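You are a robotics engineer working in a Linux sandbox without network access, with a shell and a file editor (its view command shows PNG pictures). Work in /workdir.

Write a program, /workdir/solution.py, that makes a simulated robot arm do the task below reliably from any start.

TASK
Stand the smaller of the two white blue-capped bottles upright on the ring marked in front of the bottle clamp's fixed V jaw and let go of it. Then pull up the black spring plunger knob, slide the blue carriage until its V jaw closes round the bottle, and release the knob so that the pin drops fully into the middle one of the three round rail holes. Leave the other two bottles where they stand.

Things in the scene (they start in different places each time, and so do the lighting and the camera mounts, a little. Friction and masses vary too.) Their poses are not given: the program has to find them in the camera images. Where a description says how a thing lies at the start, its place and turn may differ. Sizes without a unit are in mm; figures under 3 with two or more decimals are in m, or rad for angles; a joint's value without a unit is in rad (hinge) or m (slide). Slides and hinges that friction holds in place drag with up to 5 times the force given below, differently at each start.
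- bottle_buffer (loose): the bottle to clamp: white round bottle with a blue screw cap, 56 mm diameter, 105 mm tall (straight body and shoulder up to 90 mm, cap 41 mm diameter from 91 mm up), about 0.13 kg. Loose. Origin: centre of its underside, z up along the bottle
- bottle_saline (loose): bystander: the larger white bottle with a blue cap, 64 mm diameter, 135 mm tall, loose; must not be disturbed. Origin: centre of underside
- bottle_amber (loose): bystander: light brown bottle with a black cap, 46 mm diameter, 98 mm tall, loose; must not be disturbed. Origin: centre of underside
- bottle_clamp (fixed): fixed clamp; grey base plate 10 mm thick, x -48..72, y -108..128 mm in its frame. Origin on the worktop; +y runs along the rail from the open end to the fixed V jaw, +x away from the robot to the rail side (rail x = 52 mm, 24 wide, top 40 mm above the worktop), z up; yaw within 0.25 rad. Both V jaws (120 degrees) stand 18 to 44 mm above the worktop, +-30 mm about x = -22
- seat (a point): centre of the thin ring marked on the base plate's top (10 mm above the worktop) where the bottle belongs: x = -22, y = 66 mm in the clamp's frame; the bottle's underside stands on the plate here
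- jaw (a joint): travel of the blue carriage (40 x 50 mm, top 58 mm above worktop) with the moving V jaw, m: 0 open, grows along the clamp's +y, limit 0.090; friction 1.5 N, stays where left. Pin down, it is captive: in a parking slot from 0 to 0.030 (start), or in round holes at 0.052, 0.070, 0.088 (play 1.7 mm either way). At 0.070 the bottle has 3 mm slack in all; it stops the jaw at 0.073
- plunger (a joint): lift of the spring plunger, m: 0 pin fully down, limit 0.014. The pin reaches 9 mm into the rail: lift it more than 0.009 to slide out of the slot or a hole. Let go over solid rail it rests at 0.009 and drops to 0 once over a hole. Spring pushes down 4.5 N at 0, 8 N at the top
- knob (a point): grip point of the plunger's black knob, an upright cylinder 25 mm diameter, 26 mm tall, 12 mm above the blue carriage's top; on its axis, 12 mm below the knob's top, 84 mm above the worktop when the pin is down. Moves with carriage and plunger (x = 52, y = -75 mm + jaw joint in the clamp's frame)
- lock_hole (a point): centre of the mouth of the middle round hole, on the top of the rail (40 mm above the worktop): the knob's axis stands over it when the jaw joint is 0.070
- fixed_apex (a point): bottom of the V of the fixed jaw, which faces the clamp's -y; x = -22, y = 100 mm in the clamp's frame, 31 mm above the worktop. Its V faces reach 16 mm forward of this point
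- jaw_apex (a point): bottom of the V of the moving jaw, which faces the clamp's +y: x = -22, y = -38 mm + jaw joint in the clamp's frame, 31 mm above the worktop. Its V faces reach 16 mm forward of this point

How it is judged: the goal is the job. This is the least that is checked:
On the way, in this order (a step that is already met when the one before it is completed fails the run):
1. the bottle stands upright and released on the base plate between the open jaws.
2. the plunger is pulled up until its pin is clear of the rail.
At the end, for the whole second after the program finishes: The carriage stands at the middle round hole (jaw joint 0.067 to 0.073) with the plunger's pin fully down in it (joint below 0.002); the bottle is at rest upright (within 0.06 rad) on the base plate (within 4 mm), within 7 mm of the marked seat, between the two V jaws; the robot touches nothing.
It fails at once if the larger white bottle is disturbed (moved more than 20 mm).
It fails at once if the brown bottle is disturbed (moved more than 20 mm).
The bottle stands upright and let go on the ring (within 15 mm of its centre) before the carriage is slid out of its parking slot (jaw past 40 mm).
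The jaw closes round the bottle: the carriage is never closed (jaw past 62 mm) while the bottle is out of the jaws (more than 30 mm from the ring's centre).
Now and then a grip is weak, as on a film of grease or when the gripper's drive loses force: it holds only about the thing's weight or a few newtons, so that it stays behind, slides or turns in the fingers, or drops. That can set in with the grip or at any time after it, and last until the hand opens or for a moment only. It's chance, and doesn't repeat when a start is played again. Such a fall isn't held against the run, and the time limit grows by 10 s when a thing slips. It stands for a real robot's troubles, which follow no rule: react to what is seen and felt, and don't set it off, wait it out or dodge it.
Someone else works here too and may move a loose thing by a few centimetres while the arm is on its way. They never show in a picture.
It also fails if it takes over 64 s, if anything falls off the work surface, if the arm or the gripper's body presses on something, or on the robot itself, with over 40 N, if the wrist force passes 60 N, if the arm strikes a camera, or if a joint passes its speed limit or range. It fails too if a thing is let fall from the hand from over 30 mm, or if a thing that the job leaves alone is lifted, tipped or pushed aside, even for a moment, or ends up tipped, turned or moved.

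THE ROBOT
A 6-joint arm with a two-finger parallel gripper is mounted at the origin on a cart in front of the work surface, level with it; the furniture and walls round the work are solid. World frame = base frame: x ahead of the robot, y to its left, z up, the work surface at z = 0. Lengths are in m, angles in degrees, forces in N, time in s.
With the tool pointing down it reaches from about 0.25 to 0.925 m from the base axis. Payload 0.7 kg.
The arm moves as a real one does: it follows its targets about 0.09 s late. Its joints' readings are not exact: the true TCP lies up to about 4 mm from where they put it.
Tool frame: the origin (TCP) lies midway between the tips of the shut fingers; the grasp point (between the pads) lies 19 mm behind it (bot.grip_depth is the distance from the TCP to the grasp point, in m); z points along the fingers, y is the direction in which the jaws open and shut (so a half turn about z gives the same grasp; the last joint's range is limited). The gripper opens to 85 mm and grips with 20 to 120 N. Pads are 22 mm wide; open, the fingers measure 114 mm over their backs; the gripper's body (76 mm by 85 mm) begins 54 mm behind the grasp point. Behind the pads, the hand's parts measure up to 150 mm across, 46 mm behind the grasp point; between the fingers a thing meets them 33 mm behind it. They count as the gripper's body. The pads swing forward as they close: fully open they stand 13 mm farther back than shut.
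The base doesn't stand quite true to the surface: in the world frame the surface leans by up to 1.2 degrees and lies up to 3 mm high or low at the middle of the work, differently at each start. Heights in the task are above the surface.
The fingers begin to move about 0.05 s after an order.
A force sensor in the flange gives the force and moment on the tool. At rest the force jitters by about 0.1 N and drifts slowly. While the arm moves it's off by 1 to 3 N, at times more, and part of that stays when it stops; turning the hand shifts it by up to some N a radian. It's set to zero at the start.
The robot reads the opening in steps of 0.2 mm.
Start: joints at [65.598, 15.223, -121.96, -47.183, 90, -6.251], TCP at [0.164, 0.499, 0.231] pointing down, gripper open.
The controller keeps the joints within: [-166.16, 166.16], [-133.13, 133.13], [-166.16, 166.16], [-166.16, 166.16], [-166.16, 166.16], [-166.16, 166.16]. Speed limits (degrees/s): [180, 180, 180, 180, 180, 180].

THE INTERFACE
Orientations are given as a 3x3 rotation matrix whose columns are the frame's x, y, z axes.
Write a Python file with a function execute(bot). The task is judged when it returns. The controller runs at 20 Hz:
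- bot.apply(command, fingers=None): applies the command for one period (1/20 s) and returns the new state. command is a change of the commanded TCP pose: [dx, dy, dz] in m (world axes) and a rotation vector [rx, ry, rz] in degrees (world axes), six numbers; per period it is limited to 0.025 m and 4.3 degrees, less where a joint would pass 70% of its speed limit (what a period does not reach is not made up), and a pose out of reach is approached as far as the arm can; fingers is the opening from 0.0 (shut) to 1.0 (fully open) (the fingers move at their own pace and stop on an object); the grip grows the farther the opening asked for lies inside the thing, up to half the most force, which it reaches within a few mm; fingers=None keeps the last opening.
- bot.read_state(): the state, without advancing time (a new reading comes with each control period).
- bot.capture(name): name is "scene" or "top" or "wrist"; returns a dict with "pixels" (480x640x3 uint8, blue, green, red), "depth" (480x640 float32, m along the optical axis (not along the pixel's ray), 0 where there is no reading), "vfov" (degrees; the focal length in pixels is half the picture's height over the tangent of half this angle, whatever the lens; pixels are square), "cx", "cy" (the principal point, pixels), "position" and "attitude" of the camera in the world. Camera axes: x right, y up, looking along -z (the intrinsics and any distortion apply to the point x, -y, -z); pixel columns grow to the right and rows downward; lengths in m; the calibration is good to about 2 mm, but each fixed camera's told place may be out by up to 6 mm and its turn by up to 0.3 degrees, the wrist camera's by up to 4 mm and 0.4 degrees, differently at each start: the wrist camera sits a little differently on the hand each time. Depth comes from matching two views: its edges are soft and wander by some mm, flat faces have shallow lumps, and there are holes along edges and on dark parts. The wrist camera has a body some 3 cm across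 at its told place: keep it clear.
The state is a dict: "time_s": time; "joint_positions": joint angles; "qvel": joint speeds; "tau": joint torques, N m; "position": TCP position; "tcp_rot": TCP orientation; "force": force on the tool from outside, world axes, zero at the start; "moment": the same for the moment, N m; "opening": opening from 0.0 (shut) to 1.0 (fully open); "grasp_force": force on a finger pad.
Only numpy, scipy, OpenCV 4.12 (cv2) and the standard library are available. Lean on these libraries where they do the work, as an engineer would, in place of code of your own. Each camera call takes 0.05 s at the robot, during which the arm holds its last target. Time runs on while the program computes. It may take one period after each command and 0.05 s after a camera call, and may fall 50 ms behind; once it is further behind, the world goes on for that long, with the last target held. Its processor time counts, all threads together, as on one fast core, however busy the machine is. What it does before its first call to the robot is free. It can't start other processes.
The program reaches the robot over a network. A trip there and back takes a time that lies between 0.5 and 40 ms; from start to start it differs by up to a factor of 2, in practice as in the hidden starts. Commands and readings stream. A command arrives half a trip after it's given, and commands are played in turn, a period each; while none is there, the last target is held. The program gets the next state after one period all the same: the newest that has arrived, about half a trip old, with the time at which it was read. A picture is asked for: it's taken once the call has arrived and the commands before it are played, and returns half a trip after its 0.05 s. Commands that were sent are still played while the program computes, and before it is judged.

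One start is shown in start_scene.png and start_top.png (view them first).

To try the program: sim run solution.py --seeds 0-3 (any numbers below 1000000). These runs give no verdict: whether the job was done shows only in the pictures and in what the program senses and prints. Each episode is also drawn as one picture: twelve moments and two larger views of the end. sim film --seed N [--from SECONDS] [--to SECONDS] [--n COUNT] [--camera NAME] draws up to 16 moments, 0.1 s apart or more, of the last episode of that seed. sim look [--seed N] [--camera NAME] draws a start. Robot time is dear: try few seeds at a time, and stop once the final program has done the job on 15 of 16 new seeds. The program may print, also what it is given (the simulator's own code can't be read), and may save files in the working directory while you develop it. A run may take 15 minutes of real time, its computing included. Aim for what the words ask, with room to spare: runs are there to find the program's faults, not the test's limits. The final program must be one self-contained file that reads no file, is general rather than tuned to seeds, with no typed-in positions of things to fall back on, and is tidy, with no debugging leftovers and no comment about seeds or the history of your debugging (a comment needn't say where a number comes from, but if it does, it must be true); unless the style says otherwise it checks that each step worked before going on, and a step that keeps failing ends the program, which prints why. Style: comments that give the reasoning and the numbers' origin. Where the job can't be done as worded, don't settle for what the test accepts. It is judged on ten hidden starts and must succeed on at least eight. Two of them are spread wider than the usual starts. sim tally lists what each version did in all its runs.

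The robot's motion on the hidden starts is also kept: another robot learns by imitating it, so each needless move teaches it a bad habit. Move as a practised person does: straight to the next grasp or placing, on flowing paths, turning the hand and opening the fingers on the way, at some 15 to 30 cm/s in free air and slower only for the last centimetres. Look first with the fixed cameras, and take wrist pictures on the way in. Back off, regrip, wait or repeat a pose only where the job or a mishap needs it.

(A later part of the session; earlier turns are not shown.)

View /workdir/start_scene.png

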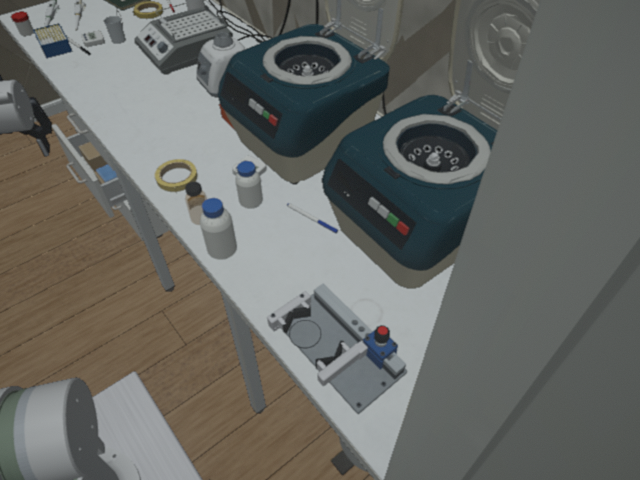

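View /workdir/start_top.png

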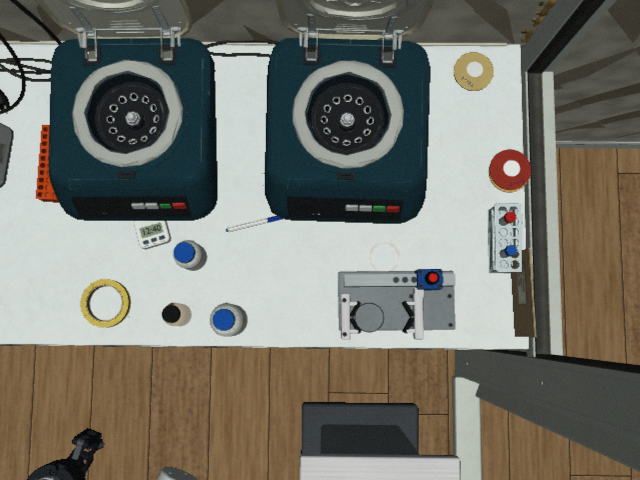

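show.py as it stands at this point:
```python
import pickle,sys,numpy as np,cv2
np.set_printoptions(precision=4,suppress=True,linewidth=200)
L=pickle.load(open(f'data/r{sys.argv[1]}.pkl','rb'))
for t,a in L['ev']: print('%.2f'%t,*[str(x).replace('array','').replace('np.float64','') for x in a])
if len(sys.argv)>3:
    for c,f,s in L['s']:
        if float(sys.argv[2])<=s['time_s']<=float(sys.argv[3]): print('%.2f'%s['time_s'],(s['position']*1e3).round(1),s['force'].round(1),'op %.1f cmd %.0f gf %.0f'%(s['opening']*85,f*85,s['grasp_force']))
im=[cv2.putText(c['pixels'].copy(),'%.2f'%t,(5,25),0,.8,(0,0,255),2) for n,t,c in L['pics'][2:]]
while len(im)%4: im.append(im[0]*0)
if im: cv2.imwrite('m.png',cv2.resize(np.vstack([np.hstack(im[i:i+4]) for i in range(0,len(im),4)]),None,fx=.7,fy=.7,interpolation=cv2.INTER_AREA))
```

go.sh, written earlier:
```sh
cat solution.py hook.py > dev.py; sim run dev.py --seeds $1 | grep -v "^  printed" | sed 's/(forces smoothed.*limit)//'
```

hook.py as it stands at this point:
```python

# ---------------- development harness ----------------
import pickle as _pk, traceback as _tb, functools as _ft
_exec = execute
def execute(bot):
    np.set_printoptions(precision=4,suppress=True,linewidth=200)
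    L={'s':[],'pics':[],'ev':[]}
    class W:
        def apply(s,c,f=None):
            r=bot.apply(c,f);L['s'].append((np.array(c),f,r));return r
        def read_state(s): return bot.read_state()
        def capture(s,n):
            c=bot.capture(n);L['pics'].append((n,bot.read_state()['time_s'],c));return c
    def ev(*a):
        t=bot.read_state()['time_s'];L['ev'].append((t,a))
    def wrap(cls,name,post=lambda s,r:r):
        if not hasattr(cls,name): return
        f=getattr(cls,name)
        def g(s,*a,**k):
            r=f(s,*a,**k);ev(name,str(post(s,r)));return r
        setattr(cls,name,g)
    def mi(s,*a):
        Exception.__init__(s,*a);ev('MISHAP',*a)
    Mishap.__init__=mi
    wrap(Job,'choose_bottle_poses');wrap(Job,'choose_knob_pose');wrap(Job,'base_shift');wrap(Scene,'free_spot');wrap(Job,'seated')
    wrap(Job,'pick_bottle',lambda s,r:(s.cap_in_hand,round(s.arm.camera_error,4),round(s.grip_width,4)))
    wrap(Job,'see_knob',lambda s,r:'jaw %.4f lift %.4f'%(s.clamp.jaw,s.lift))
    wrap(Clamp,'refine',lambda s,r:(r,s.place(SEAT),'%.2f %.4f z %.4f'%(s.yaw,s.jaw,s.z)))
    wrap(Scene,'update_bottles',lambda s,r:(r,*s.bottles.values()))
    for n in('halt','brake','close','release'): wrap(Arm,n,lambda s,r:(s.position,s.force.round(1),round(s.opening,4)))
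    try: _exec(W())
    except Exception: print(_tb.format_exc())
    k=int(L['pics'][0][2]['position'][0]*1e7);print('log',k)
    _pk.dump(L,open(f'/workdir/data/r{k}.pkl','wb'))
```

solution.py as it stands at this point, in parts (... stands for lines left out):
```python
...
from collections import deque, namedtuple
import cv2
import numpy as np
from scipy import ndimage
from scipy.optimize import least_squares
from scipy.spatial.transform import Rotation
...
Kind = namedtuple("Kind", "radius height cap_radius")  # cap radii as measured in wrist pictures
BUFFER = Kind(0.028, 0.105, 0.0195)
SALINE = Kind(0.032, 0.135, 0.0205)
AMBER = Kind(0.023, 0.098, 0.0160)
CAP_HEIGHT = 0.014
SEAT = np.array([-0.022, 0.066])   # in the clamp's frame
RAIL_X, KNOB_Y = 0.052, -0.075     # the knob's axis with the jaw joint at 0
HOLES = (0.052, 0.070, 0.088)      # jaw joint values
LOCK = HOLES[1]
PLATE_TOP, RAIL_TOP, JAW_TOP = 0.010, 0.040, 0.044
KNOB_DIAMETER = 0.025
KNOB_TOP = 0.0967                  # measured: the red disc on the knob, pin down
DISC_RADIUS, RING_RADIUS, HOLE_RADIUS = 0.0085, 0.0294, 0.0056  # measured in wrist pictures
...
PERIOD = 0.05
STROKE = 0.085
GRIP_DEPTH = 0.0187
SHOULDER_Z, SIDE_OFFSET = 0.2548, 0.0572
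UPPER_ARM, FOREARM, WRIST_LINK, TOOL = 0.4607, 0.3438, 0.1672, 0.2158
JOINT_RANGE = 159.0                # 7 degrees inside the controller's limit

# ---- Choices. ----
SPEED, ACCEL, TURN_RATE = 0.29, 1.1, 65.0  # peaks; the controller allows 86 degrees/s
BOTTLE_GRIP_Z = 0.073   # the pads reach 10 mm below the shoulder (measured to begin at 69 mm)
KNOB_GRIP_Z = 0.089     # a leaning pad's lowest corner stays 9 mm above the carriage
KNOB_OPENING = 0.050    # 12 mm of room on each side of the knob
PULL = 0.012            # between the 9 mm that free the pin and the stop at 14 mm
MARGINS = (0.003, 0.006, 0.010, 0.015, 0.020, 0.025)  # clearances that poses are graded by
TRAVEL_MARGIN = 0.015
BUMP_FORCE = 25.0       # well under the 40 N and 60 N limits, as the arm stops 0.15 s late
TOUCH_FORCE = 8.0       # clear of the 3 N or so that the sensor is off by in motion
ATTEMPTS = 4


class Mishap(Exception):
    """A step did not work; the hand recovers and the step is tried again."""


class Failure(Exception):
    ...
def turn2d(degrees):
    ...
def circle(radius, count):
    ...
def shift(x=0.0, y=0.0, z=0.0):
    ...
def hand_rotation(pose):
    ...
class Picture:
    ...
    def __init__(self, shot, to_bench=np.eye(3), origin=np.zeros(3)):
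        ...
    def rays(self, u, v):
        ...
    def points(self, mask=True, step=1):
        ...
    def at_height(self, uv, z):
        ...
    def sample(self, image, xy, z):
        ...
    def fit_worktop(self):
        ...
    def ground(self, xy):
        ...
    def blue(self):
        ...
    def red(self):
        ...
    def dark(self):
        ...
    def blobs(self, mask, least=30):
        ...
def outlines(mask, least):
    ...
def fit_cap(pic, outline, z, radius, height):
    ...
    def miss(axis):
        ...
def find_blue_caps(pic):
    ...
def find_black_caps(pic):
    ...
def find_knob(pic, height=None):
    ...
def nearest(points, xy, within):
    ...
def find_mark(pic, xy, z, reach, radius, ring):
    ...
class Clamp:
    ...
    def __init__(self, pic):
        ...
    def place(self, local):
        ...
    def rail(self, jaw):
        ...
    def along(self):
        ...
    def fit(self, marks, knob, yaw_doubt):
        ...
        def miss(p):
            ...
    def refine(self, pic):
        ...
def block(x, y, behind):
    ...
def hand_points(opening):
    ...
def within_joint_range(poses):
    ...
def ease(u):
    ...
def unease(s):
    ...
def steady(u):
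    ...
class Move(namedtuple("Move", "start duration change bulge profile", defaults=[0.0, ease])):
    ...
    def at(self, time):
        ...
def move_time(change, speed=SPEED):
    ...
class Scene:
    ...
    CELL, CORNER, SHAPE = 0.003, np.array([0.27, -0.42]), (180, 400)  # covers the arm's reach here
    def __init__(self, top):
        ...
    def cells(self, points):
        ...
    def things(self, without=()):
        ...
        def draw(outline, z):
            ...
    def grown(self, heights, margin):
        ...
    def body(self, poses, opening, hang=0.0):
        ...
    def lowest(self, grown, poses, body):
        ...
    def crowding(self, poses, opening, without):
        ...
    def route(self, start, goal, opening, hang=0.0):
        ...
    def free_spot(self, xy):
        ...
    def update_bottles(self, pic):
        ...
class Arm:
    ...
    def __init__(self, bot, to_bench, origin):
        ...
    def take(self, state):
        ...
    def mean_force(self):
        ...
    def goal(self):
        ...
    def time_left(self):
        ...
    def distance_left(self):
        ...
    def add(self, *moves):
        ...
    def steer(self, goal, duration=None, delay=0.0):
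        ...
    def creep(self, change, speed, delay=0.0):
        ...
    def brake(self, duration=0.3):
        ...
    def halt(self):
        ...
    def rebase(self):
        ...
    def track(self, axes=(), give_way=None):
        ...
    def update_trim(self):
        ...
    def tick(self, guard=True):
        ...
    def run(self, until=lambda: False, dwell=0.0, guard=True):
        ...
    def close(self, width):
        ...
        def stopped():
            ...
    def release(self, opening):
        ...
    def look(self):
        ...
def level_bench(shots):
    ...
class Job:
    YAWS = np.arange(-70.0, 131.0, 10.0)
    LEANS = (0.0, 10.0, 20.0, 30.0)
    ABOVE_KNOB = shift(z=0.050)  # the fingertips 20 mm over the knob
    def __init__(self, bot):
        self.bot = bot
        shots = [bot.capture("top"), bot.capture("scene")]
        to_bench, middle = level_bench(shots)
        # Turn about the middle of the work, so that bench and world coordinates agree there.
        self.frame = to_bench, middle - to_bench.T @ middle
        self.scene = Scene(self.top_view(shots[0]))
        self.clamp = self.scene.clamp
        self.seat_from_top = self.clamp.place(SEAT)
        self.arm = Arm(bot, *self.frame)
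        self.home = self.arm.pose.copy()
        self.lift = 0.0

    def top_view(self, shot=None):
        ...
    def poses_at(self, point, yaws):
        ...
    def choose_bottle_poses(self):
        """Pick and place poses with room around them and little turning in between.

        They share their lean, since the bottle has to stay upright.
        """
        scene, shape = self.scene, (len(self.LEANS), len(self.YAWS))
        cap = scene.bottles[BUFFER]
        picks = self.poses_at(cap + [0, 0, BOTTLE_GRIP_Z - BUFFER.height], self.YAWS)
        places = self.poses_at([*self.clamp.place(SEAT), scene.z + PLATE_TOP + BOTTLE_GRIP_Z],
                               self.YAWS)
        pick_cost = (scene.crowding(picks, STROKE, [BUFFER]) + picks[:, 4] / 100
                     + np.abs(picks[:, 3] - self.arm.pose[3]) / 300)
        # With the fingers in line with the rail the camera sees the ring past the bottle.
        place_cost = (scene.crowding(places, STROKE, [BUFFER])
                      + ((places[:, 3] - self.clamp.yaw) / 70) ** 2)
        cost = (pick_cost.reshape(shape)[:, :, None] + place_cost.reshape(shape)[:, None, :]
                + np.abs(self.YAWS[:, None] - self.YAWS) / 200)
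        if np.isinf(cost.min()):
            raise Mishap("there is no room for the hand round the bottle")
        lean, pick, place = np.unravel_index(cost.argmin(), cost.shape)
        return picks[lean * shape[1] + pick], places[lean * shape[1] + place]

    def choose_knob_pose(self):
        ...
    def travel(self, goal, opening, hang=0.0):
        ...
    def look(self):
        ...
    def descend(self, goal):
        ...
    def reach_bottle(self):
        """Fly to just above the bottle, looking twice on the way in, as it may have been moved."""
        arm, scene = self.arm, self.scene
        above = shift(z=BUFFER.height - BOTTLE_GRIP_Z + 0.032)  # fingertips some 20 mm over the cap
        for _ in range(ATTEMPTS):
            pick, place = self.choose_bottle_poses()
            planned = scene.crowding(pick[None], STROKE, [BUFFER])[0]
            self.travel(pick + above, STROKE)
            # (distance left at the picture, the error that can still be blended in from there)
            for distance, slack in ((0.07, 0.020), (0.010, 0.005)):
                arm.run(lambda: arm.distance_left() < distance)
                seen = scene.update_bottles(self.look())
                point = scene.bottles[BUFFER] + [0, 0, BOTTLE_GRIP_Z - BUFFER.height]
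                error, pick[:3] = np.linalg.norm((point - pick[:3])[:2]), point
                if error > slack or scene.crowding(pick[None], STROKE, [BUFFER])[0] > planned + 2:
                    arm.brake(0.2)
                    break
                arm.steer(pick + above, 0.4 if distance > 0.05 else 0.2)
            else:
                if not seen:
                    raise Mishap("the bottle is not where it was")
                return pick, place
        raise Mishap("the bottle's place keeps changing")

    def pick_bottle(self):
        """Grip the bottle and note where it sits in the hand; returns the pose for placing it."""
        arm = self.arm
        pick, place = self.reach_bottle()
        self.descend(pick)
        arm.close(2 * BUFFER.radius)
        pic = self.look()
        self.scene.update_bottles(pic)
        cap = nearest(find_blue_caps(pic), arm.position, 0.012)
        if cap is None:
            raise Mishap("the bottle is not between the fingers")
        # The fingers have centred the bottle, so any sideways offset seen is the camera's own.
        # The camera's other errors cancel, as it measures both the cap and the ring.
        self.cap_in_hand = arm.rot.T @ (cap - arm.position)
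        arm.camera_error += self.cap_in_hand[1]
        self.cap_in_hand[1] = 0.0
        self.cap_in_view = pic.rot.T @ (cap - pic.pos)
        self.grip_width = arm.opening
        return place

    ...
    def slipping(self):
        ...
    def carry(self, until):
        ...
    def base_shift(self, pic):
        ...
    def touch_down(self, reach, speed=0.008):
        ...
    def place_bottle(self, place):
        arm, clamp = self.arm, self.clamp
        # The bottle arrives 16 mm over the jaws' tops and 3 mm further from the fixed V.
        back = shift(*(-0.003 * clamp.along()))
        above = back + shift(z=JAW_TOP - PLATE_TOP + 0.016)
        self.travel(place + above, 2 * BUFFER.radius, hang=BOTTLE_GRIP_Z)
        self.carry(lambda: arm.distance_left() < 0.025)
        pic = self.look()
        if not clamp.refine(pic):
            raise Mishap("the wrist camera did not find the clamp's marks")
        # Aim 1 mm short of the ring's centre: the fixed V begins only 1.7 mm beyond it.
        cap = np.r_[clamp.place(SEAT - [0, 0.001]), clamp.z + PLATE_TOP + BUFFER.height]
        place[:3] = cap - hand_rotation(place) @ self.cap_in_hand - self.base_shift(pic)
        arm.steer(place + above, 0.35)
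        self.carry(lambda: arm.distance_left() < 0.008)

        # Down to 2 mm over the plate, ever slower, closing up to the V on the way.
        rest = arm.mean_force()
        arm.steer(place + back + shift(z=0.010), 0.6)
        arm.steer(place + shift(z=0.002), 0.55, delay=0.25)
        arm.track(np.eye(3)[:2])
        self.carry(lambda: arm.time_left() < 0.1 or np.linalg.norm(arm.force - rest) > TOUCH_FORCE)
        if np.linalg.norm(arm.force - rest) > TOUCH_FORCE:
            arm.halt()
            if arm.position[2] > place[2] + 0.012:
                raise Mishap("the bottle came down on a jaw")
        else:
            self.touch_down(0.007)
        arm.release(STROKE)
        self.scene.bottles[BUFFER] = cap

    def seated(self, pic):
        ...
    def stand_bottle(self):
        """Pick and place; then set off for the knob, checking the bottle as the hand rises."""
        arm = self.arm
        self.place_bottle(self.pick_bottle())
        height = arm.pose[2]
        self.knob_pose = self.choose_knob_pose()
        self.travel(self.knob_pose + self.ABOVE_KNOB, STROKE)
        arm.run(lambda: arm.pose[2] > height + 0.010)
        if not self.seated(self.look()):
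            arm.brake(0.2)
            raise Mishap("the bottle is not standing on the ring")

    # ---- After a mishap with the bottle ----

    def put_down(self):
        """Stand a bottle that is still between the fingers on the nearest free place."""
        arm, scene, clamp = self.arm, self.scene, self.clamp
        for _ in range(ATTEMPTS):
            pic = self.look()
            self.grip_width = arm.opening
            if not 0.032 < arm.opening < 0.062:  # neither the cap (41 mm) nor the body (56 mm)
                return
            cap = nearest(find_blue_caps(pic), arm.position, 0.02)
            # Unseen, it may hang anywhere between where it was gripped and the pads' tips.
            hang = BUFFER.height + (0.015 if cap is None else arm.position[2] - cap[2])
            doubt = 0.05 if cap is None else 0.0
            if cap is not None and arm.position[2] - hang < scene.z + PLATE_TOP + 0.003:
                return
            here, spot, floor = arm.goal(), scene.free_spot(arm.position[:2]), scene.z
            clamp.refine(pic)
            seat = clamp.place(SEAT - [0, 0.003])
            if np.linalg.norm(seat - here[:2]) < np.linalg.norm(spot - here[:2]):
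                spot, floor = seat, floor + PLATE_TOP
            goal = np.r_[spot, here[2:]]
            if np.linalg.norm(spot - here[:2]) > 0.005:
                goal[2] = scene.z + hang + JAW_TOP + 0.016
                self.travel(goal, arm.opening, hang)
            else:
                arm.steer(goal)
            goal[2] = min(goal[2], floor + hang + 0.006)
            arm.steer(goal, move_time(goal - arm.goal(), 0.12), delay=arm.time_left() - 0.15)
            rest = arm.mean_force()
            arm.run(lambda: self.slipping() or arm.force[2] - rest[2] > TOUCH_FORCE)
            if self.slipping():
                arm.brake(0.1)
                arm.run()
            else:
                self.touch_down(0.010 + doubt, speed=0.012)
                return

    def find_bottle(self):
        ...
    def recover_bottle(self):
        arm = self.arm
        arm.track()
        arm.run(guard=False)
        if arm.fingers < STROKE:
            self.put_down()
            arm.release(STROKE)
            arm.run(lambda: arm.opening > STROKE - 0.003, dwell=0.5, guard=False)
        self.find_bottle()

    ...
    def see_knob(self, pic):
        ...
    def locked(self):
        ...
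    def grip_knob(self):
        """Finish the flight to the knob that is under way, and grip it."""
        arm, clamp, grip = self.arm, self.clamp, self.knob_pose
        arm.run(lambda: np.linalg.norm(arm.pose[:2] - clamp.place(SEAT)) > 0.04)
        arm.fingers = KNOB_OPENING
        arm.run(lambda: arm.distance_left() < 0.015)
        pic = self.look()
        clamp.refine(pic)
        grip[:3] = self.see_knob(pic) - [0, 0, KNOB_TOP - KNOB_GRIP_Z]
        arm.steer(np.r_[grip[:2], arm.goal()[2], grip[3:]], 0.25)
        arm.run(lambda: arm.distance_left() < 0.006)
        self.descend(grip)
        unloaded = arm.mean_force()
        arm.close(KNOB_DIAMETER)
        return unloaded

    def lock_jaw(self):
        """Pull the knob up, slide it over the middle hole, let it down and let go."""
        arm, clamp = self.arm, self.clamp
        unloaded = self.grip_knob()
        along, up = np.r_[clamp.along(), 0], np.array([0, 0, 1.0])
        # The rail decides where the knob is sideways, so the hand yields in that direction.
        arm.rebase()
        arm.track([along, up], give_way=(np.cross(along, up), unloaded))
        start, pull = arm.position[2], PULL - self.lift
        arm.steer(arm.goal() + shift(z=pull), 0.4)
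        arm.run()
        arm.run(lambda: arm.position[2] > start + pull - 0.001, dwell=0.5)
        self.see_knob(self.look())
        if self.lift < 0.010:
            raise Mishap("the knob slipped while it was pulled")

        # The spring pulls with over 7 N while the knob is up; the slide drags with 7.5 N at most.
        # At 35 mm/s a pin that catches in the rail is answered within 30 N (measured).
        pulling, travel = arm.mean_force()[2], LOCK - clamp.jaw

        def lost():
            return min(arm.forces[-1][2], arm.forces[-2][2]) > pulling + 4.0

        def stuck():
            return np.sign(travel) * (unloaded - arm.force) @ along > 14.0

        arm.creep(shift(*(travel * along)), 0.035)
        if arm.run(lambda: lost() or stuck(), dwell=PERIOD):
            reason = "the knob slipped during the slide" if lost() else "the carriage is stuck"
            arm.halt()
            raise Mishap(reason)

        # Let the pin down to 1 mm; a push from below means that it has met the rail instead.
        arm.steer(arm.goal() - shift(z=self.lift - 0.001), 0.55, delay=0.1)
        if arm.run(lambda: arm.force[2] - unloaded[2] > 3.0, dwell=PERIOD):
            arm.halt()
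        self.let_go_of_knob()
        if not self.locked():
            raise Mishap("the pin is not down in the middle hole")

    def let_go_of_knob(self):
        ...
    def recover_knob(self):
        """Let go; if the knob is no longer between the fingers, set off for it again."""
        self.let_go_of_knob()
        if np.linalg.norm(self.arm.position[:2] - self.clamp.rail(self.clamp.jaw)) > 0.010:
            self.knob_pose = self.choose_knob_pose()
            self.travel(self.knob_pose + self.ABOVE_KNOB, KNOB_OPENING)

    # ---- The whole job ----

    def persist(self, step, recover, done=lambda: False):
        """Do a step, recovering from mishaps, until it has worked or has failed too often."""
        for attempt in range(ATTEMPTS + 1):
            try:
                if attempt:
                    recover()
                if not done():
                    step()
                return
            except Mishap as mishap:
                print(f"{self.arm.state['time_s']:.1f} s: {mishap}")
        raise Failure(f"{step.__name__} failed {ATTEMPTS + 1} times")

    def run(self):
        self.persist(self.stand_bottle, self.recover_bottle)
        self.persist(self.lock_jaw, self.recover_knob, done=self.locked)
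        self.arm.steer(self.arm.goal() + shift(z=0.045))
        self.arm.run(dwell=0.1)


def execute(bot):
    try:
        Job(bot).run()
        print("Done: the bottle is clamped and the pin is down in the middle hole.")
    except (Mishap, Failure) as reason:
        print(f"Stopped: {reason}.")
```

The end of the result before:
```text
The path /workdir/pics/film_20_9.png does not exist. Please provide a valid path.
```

```bash
cd /workdir; ls pics | tail -9; python3 show.py 4302771 9.6 13.4 | grep ' op '; cp $(ls -t pics/film_*_9.png | head -1) m2.png
```

View /workdir/m2.png

```text
look_54.png
look_55.png
look_56.png
look_57.png
look_58.png
look_59.png
look_60.png
look_61.png
look_62.png
9.62 [589.5 -86.5  73.8] [-9.3 -1.1  2.6] op 22.8 cmd 12 gf 63
9.68 [589.5 -86.5  73.8] [-9.2 -1.   2.7] op 22.8 cmd 12 gf 63
9.72 [589.5 -86.5  73.8] [-9.4 -0.9  2.4] op 22.8 cmd 12 gf 63
9.78 [589.5 -86.5  73.8] [-9.1 -1.4  2.5] op 22.8 cmd 12 gf 63
9.82 [589.5 -86.5  73.8] [-9.2 -1.   2.3] op 22.8 cmd 12 gf 63
9.88 [589.4 -86.5  73.9] [-6.8 -1.9 -4.6] op 22.8 cmd 12 gf 62
9.93 [589.4 -86.5  74.4] [-6.1 -1.1 -6.9] op 22.8 cmd 12 gf 62
9.97 [589.5 -86.6  76.2] [-7.5 -0.1 -8.2] op 22.8 cmd 12 gf 62
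10.03 [589.5 -86.5  78.7] [-8.1  0.4 -9.2] op 22.8 cmd 12 gf 62
10.07 [589.5 -86.5  81.1] [-7.8 -0.1 -8.2] op 22.8 cmd 12 gf 62
10.12 [589.6 -86.5  83. ] [-7.8  0.3 -8.2] op 22.8 cmd 12 gf 62
10.18 [589.6 -86.5  84.2] [-7.1  0.4 -8.6] op 22.8 cmd 12 gf 62
10.22 [589.5 -86.5  84.7] [-6.3  0.4 -9.2] op 22.8 cmd 12 gf 62
10.36 [589.5 -86.5  85.8] [ -3.4  -0.2 -10.4] op 22.8 cmd 12 gf 62
10.41 [589.4 -86.5  86.1] [-1.1 -0.9 -9.9] op 22.8 cmd 12 gf 62
10.46 [589.3 -86.4  86.3] [  2.8  -1.6 -10.3] op 22.8 cmd 12 gf 61
10.51 [589.3 -86.4  86.8] [  3.5  -2.7 -10.5] op 22.8 cmd 12 gf 61
10.56 [589.3 -86.3  87.3] [  4.7  -6.5 -10.1] op 22.8 cmd 12 gf 61
10.61 [589.2 -85.3  87.6] [  3.3  -6.7 -10.1] op 22.8 cmd 12 gf 61
10.66 [589.  -83.7  87.9] [  2.5  -7.4 -10.9] op 22.8 cmd 12 gf 61
10.71 [588.7 -81.6  87.9] [  2.7  -7.8 -13.4] op 22.8 cmd 12 gf 61
10.76 [588.3 -79.3  87.9] [  2.5  -7.6 -14.5] op 22.8 cmd 12 gf 61
10.81 [588.  -76.8  87.9] [  1.5  -6.6 -15.2] op 22.8 cmd 12 gf 61
10.86 [587.8 -74.5  87.9] [ -0.7  -8.  -11.4] op 22.8 cmd 12 gf 61
10.91 [587.5 -72.2  87.9] [-2.4 -9.1 -9.8] op 22.8 cmd 12 gf 62
10.96 [587.2 -69.9  87.8] [-4.4 -7.9 -8.2] op 22.8 cmd 12 gf 62
11.01 [586.9 -67.6  87.3] [-4.4 -8.1 -9.6] op 22.8 cmd 12 gf 62
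11.06 [586.6 -65.5  86.9] [-5.3 -7.8 -9.2] op 22.8 cmd 12 gf 62
11.11 [586.3 -63.4  86.4] [-5.1 -7.5 -7.6] op 22.8 cmd 12 gf 62
11.16 [586.  -61.5  86.1] [-6.3 -8.3 -8.2] op 22.8 cmd 12 gf 62
11.21 [585.7 -59.7  85.8] [-5.  -8.3 -8.9] op 22.8 cmd 12 gf 62
11.26 [585.5 -57.9  85.6] [-4.3 -8.4 -8.5] op 22.8 cmd 12 gf 62
11.31 [585.2 -56.2  85.5] [-5.3 -8.4 -8.4] op 22.8 cmd 12 gf 62
11.36 [585.  -54.5  85.4] [-5.3 -8.9 -8.8] op 22.8 cmd 12 gf 62
11.41 [584.7 -52.8  85.3] [-4.9 -8.3 -8.4] op 22.8 cmd 12 gf 62
11.46 [584.5 -51.   85.2] [-4.6 -8.5 -8.2] op 22.8 cmd 12 gf 62
11.51 [584.2 -49.3  85.2] [-5.1 -8.9 -8.4] op 22.8 cmd 12 gf 62
11.56 [584.  -47.6  85.2] [-5.2 -8.8 -9. ] op 22.8 cmd 12 gf 62
11.61 [583.7 -45.9  85.1] [-6.2 -9.2 -8. ] op 22.8 cmd 12 gf 62
11.66 [583.5 -44.2  85.1] [-6.5 -9.1 -9.4] op 22.8 cmd 12 gf 62
11.71 [583.2 -42.4  85.1] [-6.  -8.3 -9.4] op 22.8 cmd 12 gf 62
11.76 [583.  -40.8  85.1] [-5.6 -7.8 -9.4] op 22.8 cmd 12 gf 62
11.81 [582.8 -39.8  85.1] [-5.2 -7.1 -8.7] op 22.8 cmd 12 gf 62
11.86 [582.8 -39.5  85.1] [-5.  -7.8 -8.8] op 22.8 cmd 12 gf 62
11.91 [582.8 -39.4  85.1] [-4.6 -8.  -9.1] op 22.8 cmd 12 gf 62
11.96 [582.8 -39.4  85.1] [-4.6 -7.9 -8.9] op 22.8 cmd 12 gf 62
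12.01 [582.8 -39.4  85. ] [-4.8 -8.4 -8.4] op 22.8 cmd 12 gf 62
12.06 [582.7 -39.4  84.6] [-3.7 -8.3 -8.8] op 22.8 cmd 12 gf 62
12.11 [582.6 -39.4  83.9] [-1.9 -7.4 -8.3] op 22.8 cmd 12 gf 62
12.16 [582.5 -38.8  82.6] [ 0.7 -6.6 -8.1] op 22.8 cmd 12 gf 62
12.21 [582.2 -38.2  81. ] [ 4.6 -7.  -7.6] op 22.8 cmd 12 gf 61
12.26 [582.1 -37.8  79.7] [ 8.4 -7.  -7.6] op 22.8 cmd 12 gf 61
12.31 [582.1 -37.6  78.3] [ 6.2 -6.2 -6.1] op 22.8 cmd 12 gf 61
12.36 [582.1 -37.6  76.9] [ 5.1 -5.9 -5.4] op 22.8 cmd 12 gf 62
12.41 [582.1 -37.7  75.7] [ 3.2 -6.  -5.7] op 22.8 cmd 12 gf 62
12.46 [582.1 -37.7  74.8] [ 2.4 -6.2 -5.1] op 22.8 cmd 12 gf 62
12.51 [582.2 -37.7  74.4] [ 1.5 -6.7 -5.3] op 22.8 cmd 50 gf 62
12.56 [582.2 -37.6  74.4] [-0.8 -5.8 -1.8] op 25.4 cmd 50 gf 1
12.61 [582.3 -37.2  74.5] [-2.5 -2.7 -0.3] op 32.4 cmd 50 gf 0
12.66 [582.3 -37.   74.5] [-2.8 -2.7  0.3] op 39.9 cmd 50 gf 0
12.71 [582.3 -36.9  74.4] [-2.6 -2.8  0.4] op 47.2 cmd 50 gf 0
12.84 [582.3 -36.8  73.5] [-3.5 -3.  -0.4] op 50.0 cmd 50 gf 0
12.89 [582.4 -36.8  73.4] [-3.1 -3.1 -0.2] op 50.0 cmd 50 gf 0
12.94 [582.4 -36.8  74.2] [-3.8 -3.2 -0.8] op 50.0 cmd 50 gf 0
12.99 [583.  -36.9  77.1] [-3.  -3.  -1.2] op 50.0 cmd 50 gf 0
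13.04 [584.2 -37.1  82.4] [-3.5 -1.9 -1.9] op 50.0 cmd 50 gf 0
13.09 [585.2 -37.3  89.3] [-3.7 -1.9 -1.7] op 50.0 cmd 50 gf 0
13.14 [585.7 -37.4  96.6] [-4.6 -2.8 -1.3] op 50.0 cmd 50 gf 0
13.19 [586.  -37.5 103.9] [-4.6 -4.3  0.5] op 50.0 cmd 50 gf 0
13.24 [586.2 -37.5 110.7] [-3.  -3.8 -0.3] op 50.0 cmd 50 gf 0
13.29 [586.5 -37.6 116.5] [-2.7 -3.1  0.3] op 50.0 cmd 50 gf 0
13.34 [586.4 -37.6 120.5] [-3.4 -3.  -0.5] op 50.0 cmd 50 gf 0
13.39 [586.  -37.5 122.3] [-3.8 -2.9 -0.4] op 50.0 cmd 50 gf 0
```

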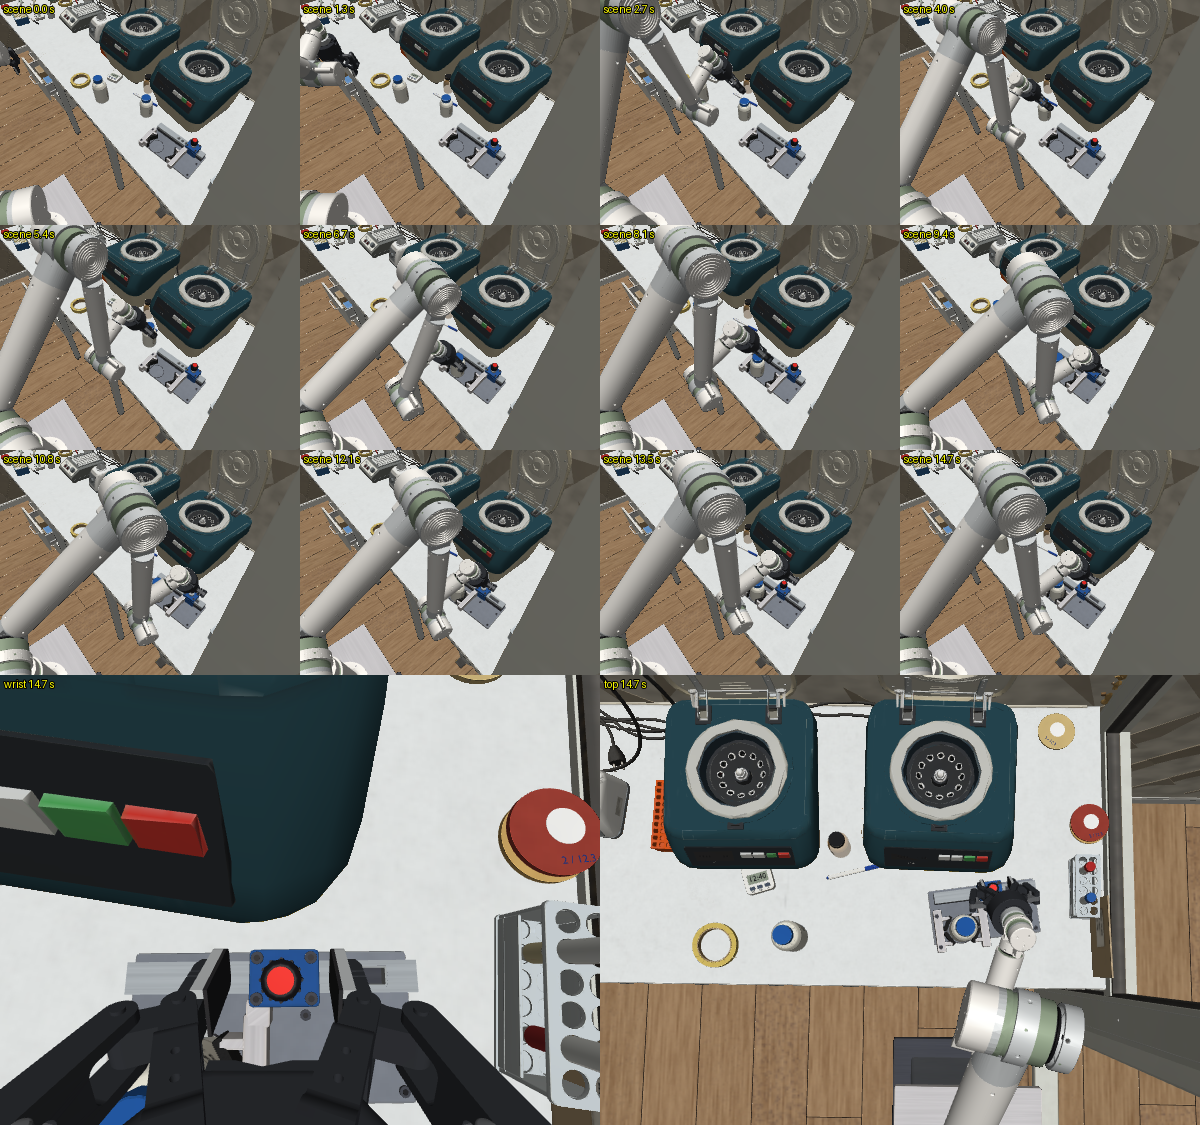

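```bash
cd /workdir; python3 - <<'E'
s=open('solution.py').read()
def rep(a,b):
    global s
    assert s.count(a)==1,a
    s=s.replace(a,b)
def cut(a,b,new):
    global s
    i=s.index(a);j=s.index(b,i);s=s[:i]+new+s[j:]
cut("        for _ in range(ATTEMPTS):\n            pick, place = self.choose","    def pick_bottle",'''        pick, place = self.choose_bottle_poses()
        crowding = scene.crowding(pick[None], STROKE, [BUFFER])[0]
        self.travel(pick + above, STROKE)
        # (distance left at the picture, the error that can still be blended in from there)
        early, last = (0.07, 0.020), (0.010, 0.005)
        looks = [early, last] if arm.distance_left() > 0.12 else [last]
        for _ in range(2 * ATTEMPTS):
            distance, slack = looks.pop(0) if looks else last
            arm.run(lambda: arm.distance_left() < distance)
            seen = scene.update_bottles(self.look())
            point = scene.bottles[BUFFER] + [0, 0, BOTTLE_GRIP_Z - BUFFER.height]
            error, pick[:3] = np.linalg.norm((point - pick[:3])[:2]), point
            cramped = scene.crowding(pick[None], STROKE, [BUFFER])[0] > crowding + 1.5
            if cramped:
                pick, place = self.choose_bottle_poses()
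                crowding = scene.crowding(pick[None], STROKE, [BUFFER])[0]
            if cramped or error > slack:
                arm.brake(0.2)
                self.travel(pick + above, STROKE)
                continue
            arm.steer(pick + above, 0.4 if distance > 0.05 else 0.2)
            if (distance, slack) == last:
                if not seen:
                    raise Mishap("the bottle is not where it was")
                return pick, place
        raise Mishap("the bottle's place keeps changing")

''')
rep("picks[:, 4] / 100\n","picks[:, 4] / 300\n                     + np.abs(picks[:, 4] - self.arm.pose[4]) / 150\n")
rep("PULL = 0.012            # between","PULL = 0.0115           # midway between")
rep("""        self.descend(pick)
        arm.close(2""","""        self.descend(pick)
        self.holding = True
        arm.close(2""")
rep("""        arm.release(STROKE)
        self.scene.bottles[BUFFER] = cap""","""        arm.release(STROKE)
        self.holding = False
        self.scene.bottles[BUFFER] = cap""")
rep("""            raise Mishap("the bottle is not standing on the ring")
""","""            raise Mishap("the bottle is not standing on the ring")
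        self.on_ring = True

    def check_still_on_ring(self):
        \"\"\"The hand hides the bottle from the wrist camera by now, so ask the top camera, which
        has seen the ring too. Its verdict counts only if the arm leaves it a view of the cap.\"\"\"
        top = self.top_view()
        for cap in find_blue_caps(top):
            small = cap[2] - top.ground(cap) < (BUFFER.height + PLATE_TOP + SALINE.height) / 2
            if small and 0.010 < np.linalg.norm(cap[:2] - self.seat_from_top) < 0.08:
                self.on_ring = False
                raise Mishap("the bottle has left the ring")
""")
rep("""        if arm.fingers < STROKE:
            self.put_down()
            arm.release(STROKE)
            arm.run(lambda: arm.opening > STROKE - 0.003, dwell=0.5, guard=False)
""","""        if self.holding:
            self.put_down()
        arm.release(STROKE)
        self.holding = False
        arm.run(lambda: arm.opening > STROKE - 0.003, dwell=0.5, guard=False)
""")
rep("""        arm.close(KNOB_DIAMETER)
""","""        arm.fingers = KNOB_DIAMETER / 2
        arm.tick()
        self.check_still_on_ring()  # while the fingers are on their way
        arm.close(KNOB_DIAMETER)
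""")
rep("slide it over the middle hole, let it down and let go.","slide it over the middle hole and let the spring drop the pin.")
rep("if self.lift < 0.010:","if self.lift < 0.0098:")
rep("pulling, travel = arm.mean_force()[2], LOCK - clamp.jaw","pulling, travel = max(arm.mean_force()[2], unloaded[2] - 8.0), LOCK - clamp.jaw")
rep("if arm.run(lambda: lost() or stuck(), dwell=PERIOD):","if arm.run(lambda: lost() or stuck(), dwell=0.15):")
cut("\n        # Let the pin down to 1 mm","        self.let_go_of_knob()\n        if not","")
cut("    def persist(","\n\ndef execute",'''    def run(self):
        """Work through the steps; after a mishap, recover and carry on from what is seen."""
        arm, mishaps = self.arm, 0
        while True:
            try:
                if mishaps and self.on_ring:
                    self.recover_knob()
                elif mishaps:
                    self.recover_bottle()
                if not self.on_ring:
                    self.stand_bottle()
                if not self.locked():
                    self.lock_jaw()
                break
            except Mishap as mishap:
                mishaps += 1
                print(f"{arm.state['time_s']:.1f} s: {mishap}")
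                if mishaps > MAX_MISHAPS or arm.state["time_s"] > LAST_RETRY:
                    raise Failure(f"too many mishaps, the last: {mishap}") from None
        arm.steer(arm.goal() + shift(z=0.045))
        arm.run(dwell=0.1)
        self.check_still_on_ring()
''')
rep("ATTEMPTS = 4","ATTEMPTS = 4            # within one step\nMAX_MISHAPS = 7\nLAST_RETRY = 55.0       # s; later than this no retry fits into the 64 s")
rep("        self.lift = 0.0\n","        self.holding = self.on_ring = False\n        self.lift = 0.0\n")
open('solution.py','w').write(s)
h=open('hook.py').read().replace("    try: _exec","""    _c=Job.check_still_on_ring
    def cs(s):
        _c(s);p=s.top_view(L['pics'][-1][2]);ev('topcheck',str([(c-np.r_[s.seat_from_top,0]).round(4) for c in find_blue_caps(p)]))
    Job.check_still_on_ring=cs
    try: _exec""")
open('hook.py','w').write(h)
E
cat > sum.py <<'E'
import pickle,sys,re,numpy as np
for l in sys.stdin:
    if 'drawn' in l: continue
    l=l.rstrip()
    m=re.match(r'\s+log (\d+)',l)
    if m:
        L=pickle.load(open(f'data/r{m[1]}.pkl','rb'))
        g=lambda n:[e[1][1] for e in L['ev'] if e[1][0]==n]
        print('     ',m[1],g('see_knob')[-2:],'top',[x[7:34] for x in g('topcheck')],'minq3 %.0f'%min(s[2]['joint_positions'][2] for s in L['s']))
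    elif 'Done' in l: print('    DONE',end='')
    else: print(l)
E
bash go.sh 10-25 2>&1 | python3 sum.py
```

```text
seed 10: ran (13.86 s, 0.17 s of it while the program computed)
  peaks : {'wrist_N': 15.69, 'joint_speed': 0.2}
    DONE      4476811 ['jaw 0.0157 lift 0.0100', 'jaw 0.0697 lift -0.0000'] top ['[-0.0013, -0.0004,  0.1137]', '[-0.0013, -0.0005,  0.1124]'] minq3 -142
seed 11: ran (14.01 s, 0.12 s of it while the program computed)
  peaks : {'wrist_N': 15.65, 'joint_speed': 0.29}
    DONE      4060205 ['jaw 0.0059 lift 0.0108', 'jaw 0.0698 lift 0.0005'] top ['[-0.0649,  0.3454,  0.1349]', '[-0.0649,  0.3457,  0.1332]'] minq3 -138
seed 12: ran (14.0 s, 0.12 s of it while the program computed)
  peaks : {'wrist_N': 14.53, 'joint_speed': 0.33}
    DONE      4024281 ['jaw 0.0114 lift 0.0106', 'jaw 0.0699 lift -0.0000'] top ['[-0.0003, -0.0013,  0.1186]', '[-0.0003, -0.0014,  0.1165]'] minq3 -148
seed 13: ran (15.27 s, 0.12 s of it while the program computed)
  peaks : {'wrist_N': 16.58, 'joint_speed': 0.42}; upsets: ['bottle_buffer was moved 32 mm at 2.1 s']
    DONE      4567137 ['jaw 0.0039 lift 0.0100', 'jaw 0.0697 lift 0.0003'] top ['[-0.042 ,  0.4155,  0.1338]', '[-0.0421,  0.4148,  0.1326]'] minq3 -136
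seed 14: ran (14.56 s, 0.16 s of it while the program computed)
  peaks : {'wrist_N': 15.19, 'joint_speed': 0.25}
    DONE      4028295 ['jaw 0.0189 lift 0.0121', 'jaw 0.0698 lift 0.0001'] top ['[-0.0169,  0.2249,  0.1332]', '[-0.017 ,  0.2245,  0.1351]'] minq3 -140
seed 15: ran (14.98 s, 0.12 s of it while the program computed)
  peaks : {'wrist_N': 15.48, 'joint_speed': 0.46}
    DONE      4146473 ['jaw 0.0184 lift 0.0102', 'jaw 0.0726 lift -0.0003'] top ['[-0.0196,  0.2336,  0.1347]', '[-0.0199,  0.2337,  0.1339]'] minq3 -152
seed 16: ran (16.39 s, 0.13 s of it while the program computed)
  peaks : {'wrist_N': 14.65, 'joint_speed': 0.39}; upsets: ['bottle_buffer was moved 20 mm at 1.9 s']
    DONE      4163673 ['jaw 0.0191 lift 0.0130', 'jaw 0.0701 lift -0.0000'] top ['[-0.0722,  0.2998,  0.1347]', '[-0.0722,  0.3004,  0.1318]'] minq3 -145
seed 17: ran (15.06 s, 0.13 s of it while the program computed)
  peaks : {'wrist_N': 13.51, 'joint_speed': 0.33}
    DONE      4303875 ['jaw 0.0080 lift 0.0117', 'jaw 0.0703 lift -0.0005'] top ['[-0.0004,  0.0004,  0.1144]', '[-0.0005,  0.0004,  0.1158]'] minq3 -141
seed 18: ran (13.87 s, 0.19 s of it while the program computed)
  peaks : {'wrist_N': 14.55, 'joint_speed': 0.33}; upsets: ['bottle_buffer was moved 35 mm at 1.7 s']
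    DONE      3869596 ['jaw 0.0295 lift 0.0104', 'jaw 0.0698 lift -0.0002'] top ['[-0.013 ,  0.1277,  0.1332]', '[-0.013 ,  0.1276,  0.133 ]'] minq3 -145
seed 19: ran (14.02 s, 0.11 s of it while the program computed)
  peaks : {'wrist_N': 16.17, 'joint_speed': 0.24}
    DONE      4048734 ['jaw 0.0109 lift 0.0107', 'jaw 0.0703 lift 0.0002'] top ['[-0.0021, -0.0017,  0.1147]', '[-0.0021, -0.0017,  0.1149]'] minq3 -143
seed 20: ran (13.33 s, 0.11 s of it while the program computed)
  peaks : {'wrist_N': 12.27, 'joint_speed': 0.26}; upsets: ['bottle_buffer was moved 26 mm at 1.4 s']
    DONE      4291434 ['jaw 0.0130 lift 0.0125', 'jaw 0.0699 lift 0.0004'] top ['[-0.003 , -0.0016,  0.1182]', '[-0.003 , -0.0001,  0.1175]'] minq3 -145
seed 21: ran (14.13 s, 0.1 s of it while the program computed)
  peaks : {'wrist_N': 15.98, 'joint_speed': 0.46}
    DONE      4646893 ['jaw 0.0197 lift 0.0102', 'jaw 0.0698 lift 0.0004'] top ['[-0.0404,  0.3957,  0.1356]', '[-0.0405,  0.3956,  0.1363]'] minq3 -149
seed 22: ran (15.11 s, 0.17 s of it while the program computed)
  peaks : {'wrist_N': 13.22, 'joint_speed': 0.28}
    DONE      4534934 ['jaw 0.0143 lift 0.0128', 'jaw 0.0701 lift -0.0001'] top ['[-0.0204,  0.2726,  0.1349]', '[-0.0203,  0.2723,  0.1369]'] minq3 -147
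seed 23: ran (13.55 s, 0.1 s of it while the program computed)
  peaks : {'wrist_N': 14.96, 'joint_speed': 0.36}; upsets: ['bottle_buffer was moved 27 mm at 1.3 s']
    DONE      4139777 ['jaw 0.0191 lift 0.0109', 'jaw 0.0694 lift 0.0009'] top ['[0.0004, 0.0007, 0.1148]), ', '[0.0004, 0.0008, 0.1151]), '] minq3 -144
seed 24: ran (14.42 s, 0.12 s of it while the program computed)
  peaks : {'wrist_N': 13.69, 'joint_speed': 0.37}; upsets: ['bottle_buffer was moved 35 mm at 1.8 s']
    DONE      4217123 ['jaw 0.0173 lift 0.0109', 'jaw 0.0697 lift 0.0000'] top ['[-0.0001, -0.0006,  0.1122]', '[-0.0001, -0.0005,  0.1128]'] minq3 -152
seed 25: ran (15.04 s, 0.11 s of it while the program computed)
  peaks : {'wrist_N': 11.28, 'joint_speed': 0.29}
    DONE      4436445 ['jaw 0.0014 lift 0.0123', 'jaw 0.0698 lift 0.0002'] top ['[-0.0478,  0.2631,  0.1344]', '[-0.0478,  0.2633,  0.1337]'] minq3 -142
16 run
```

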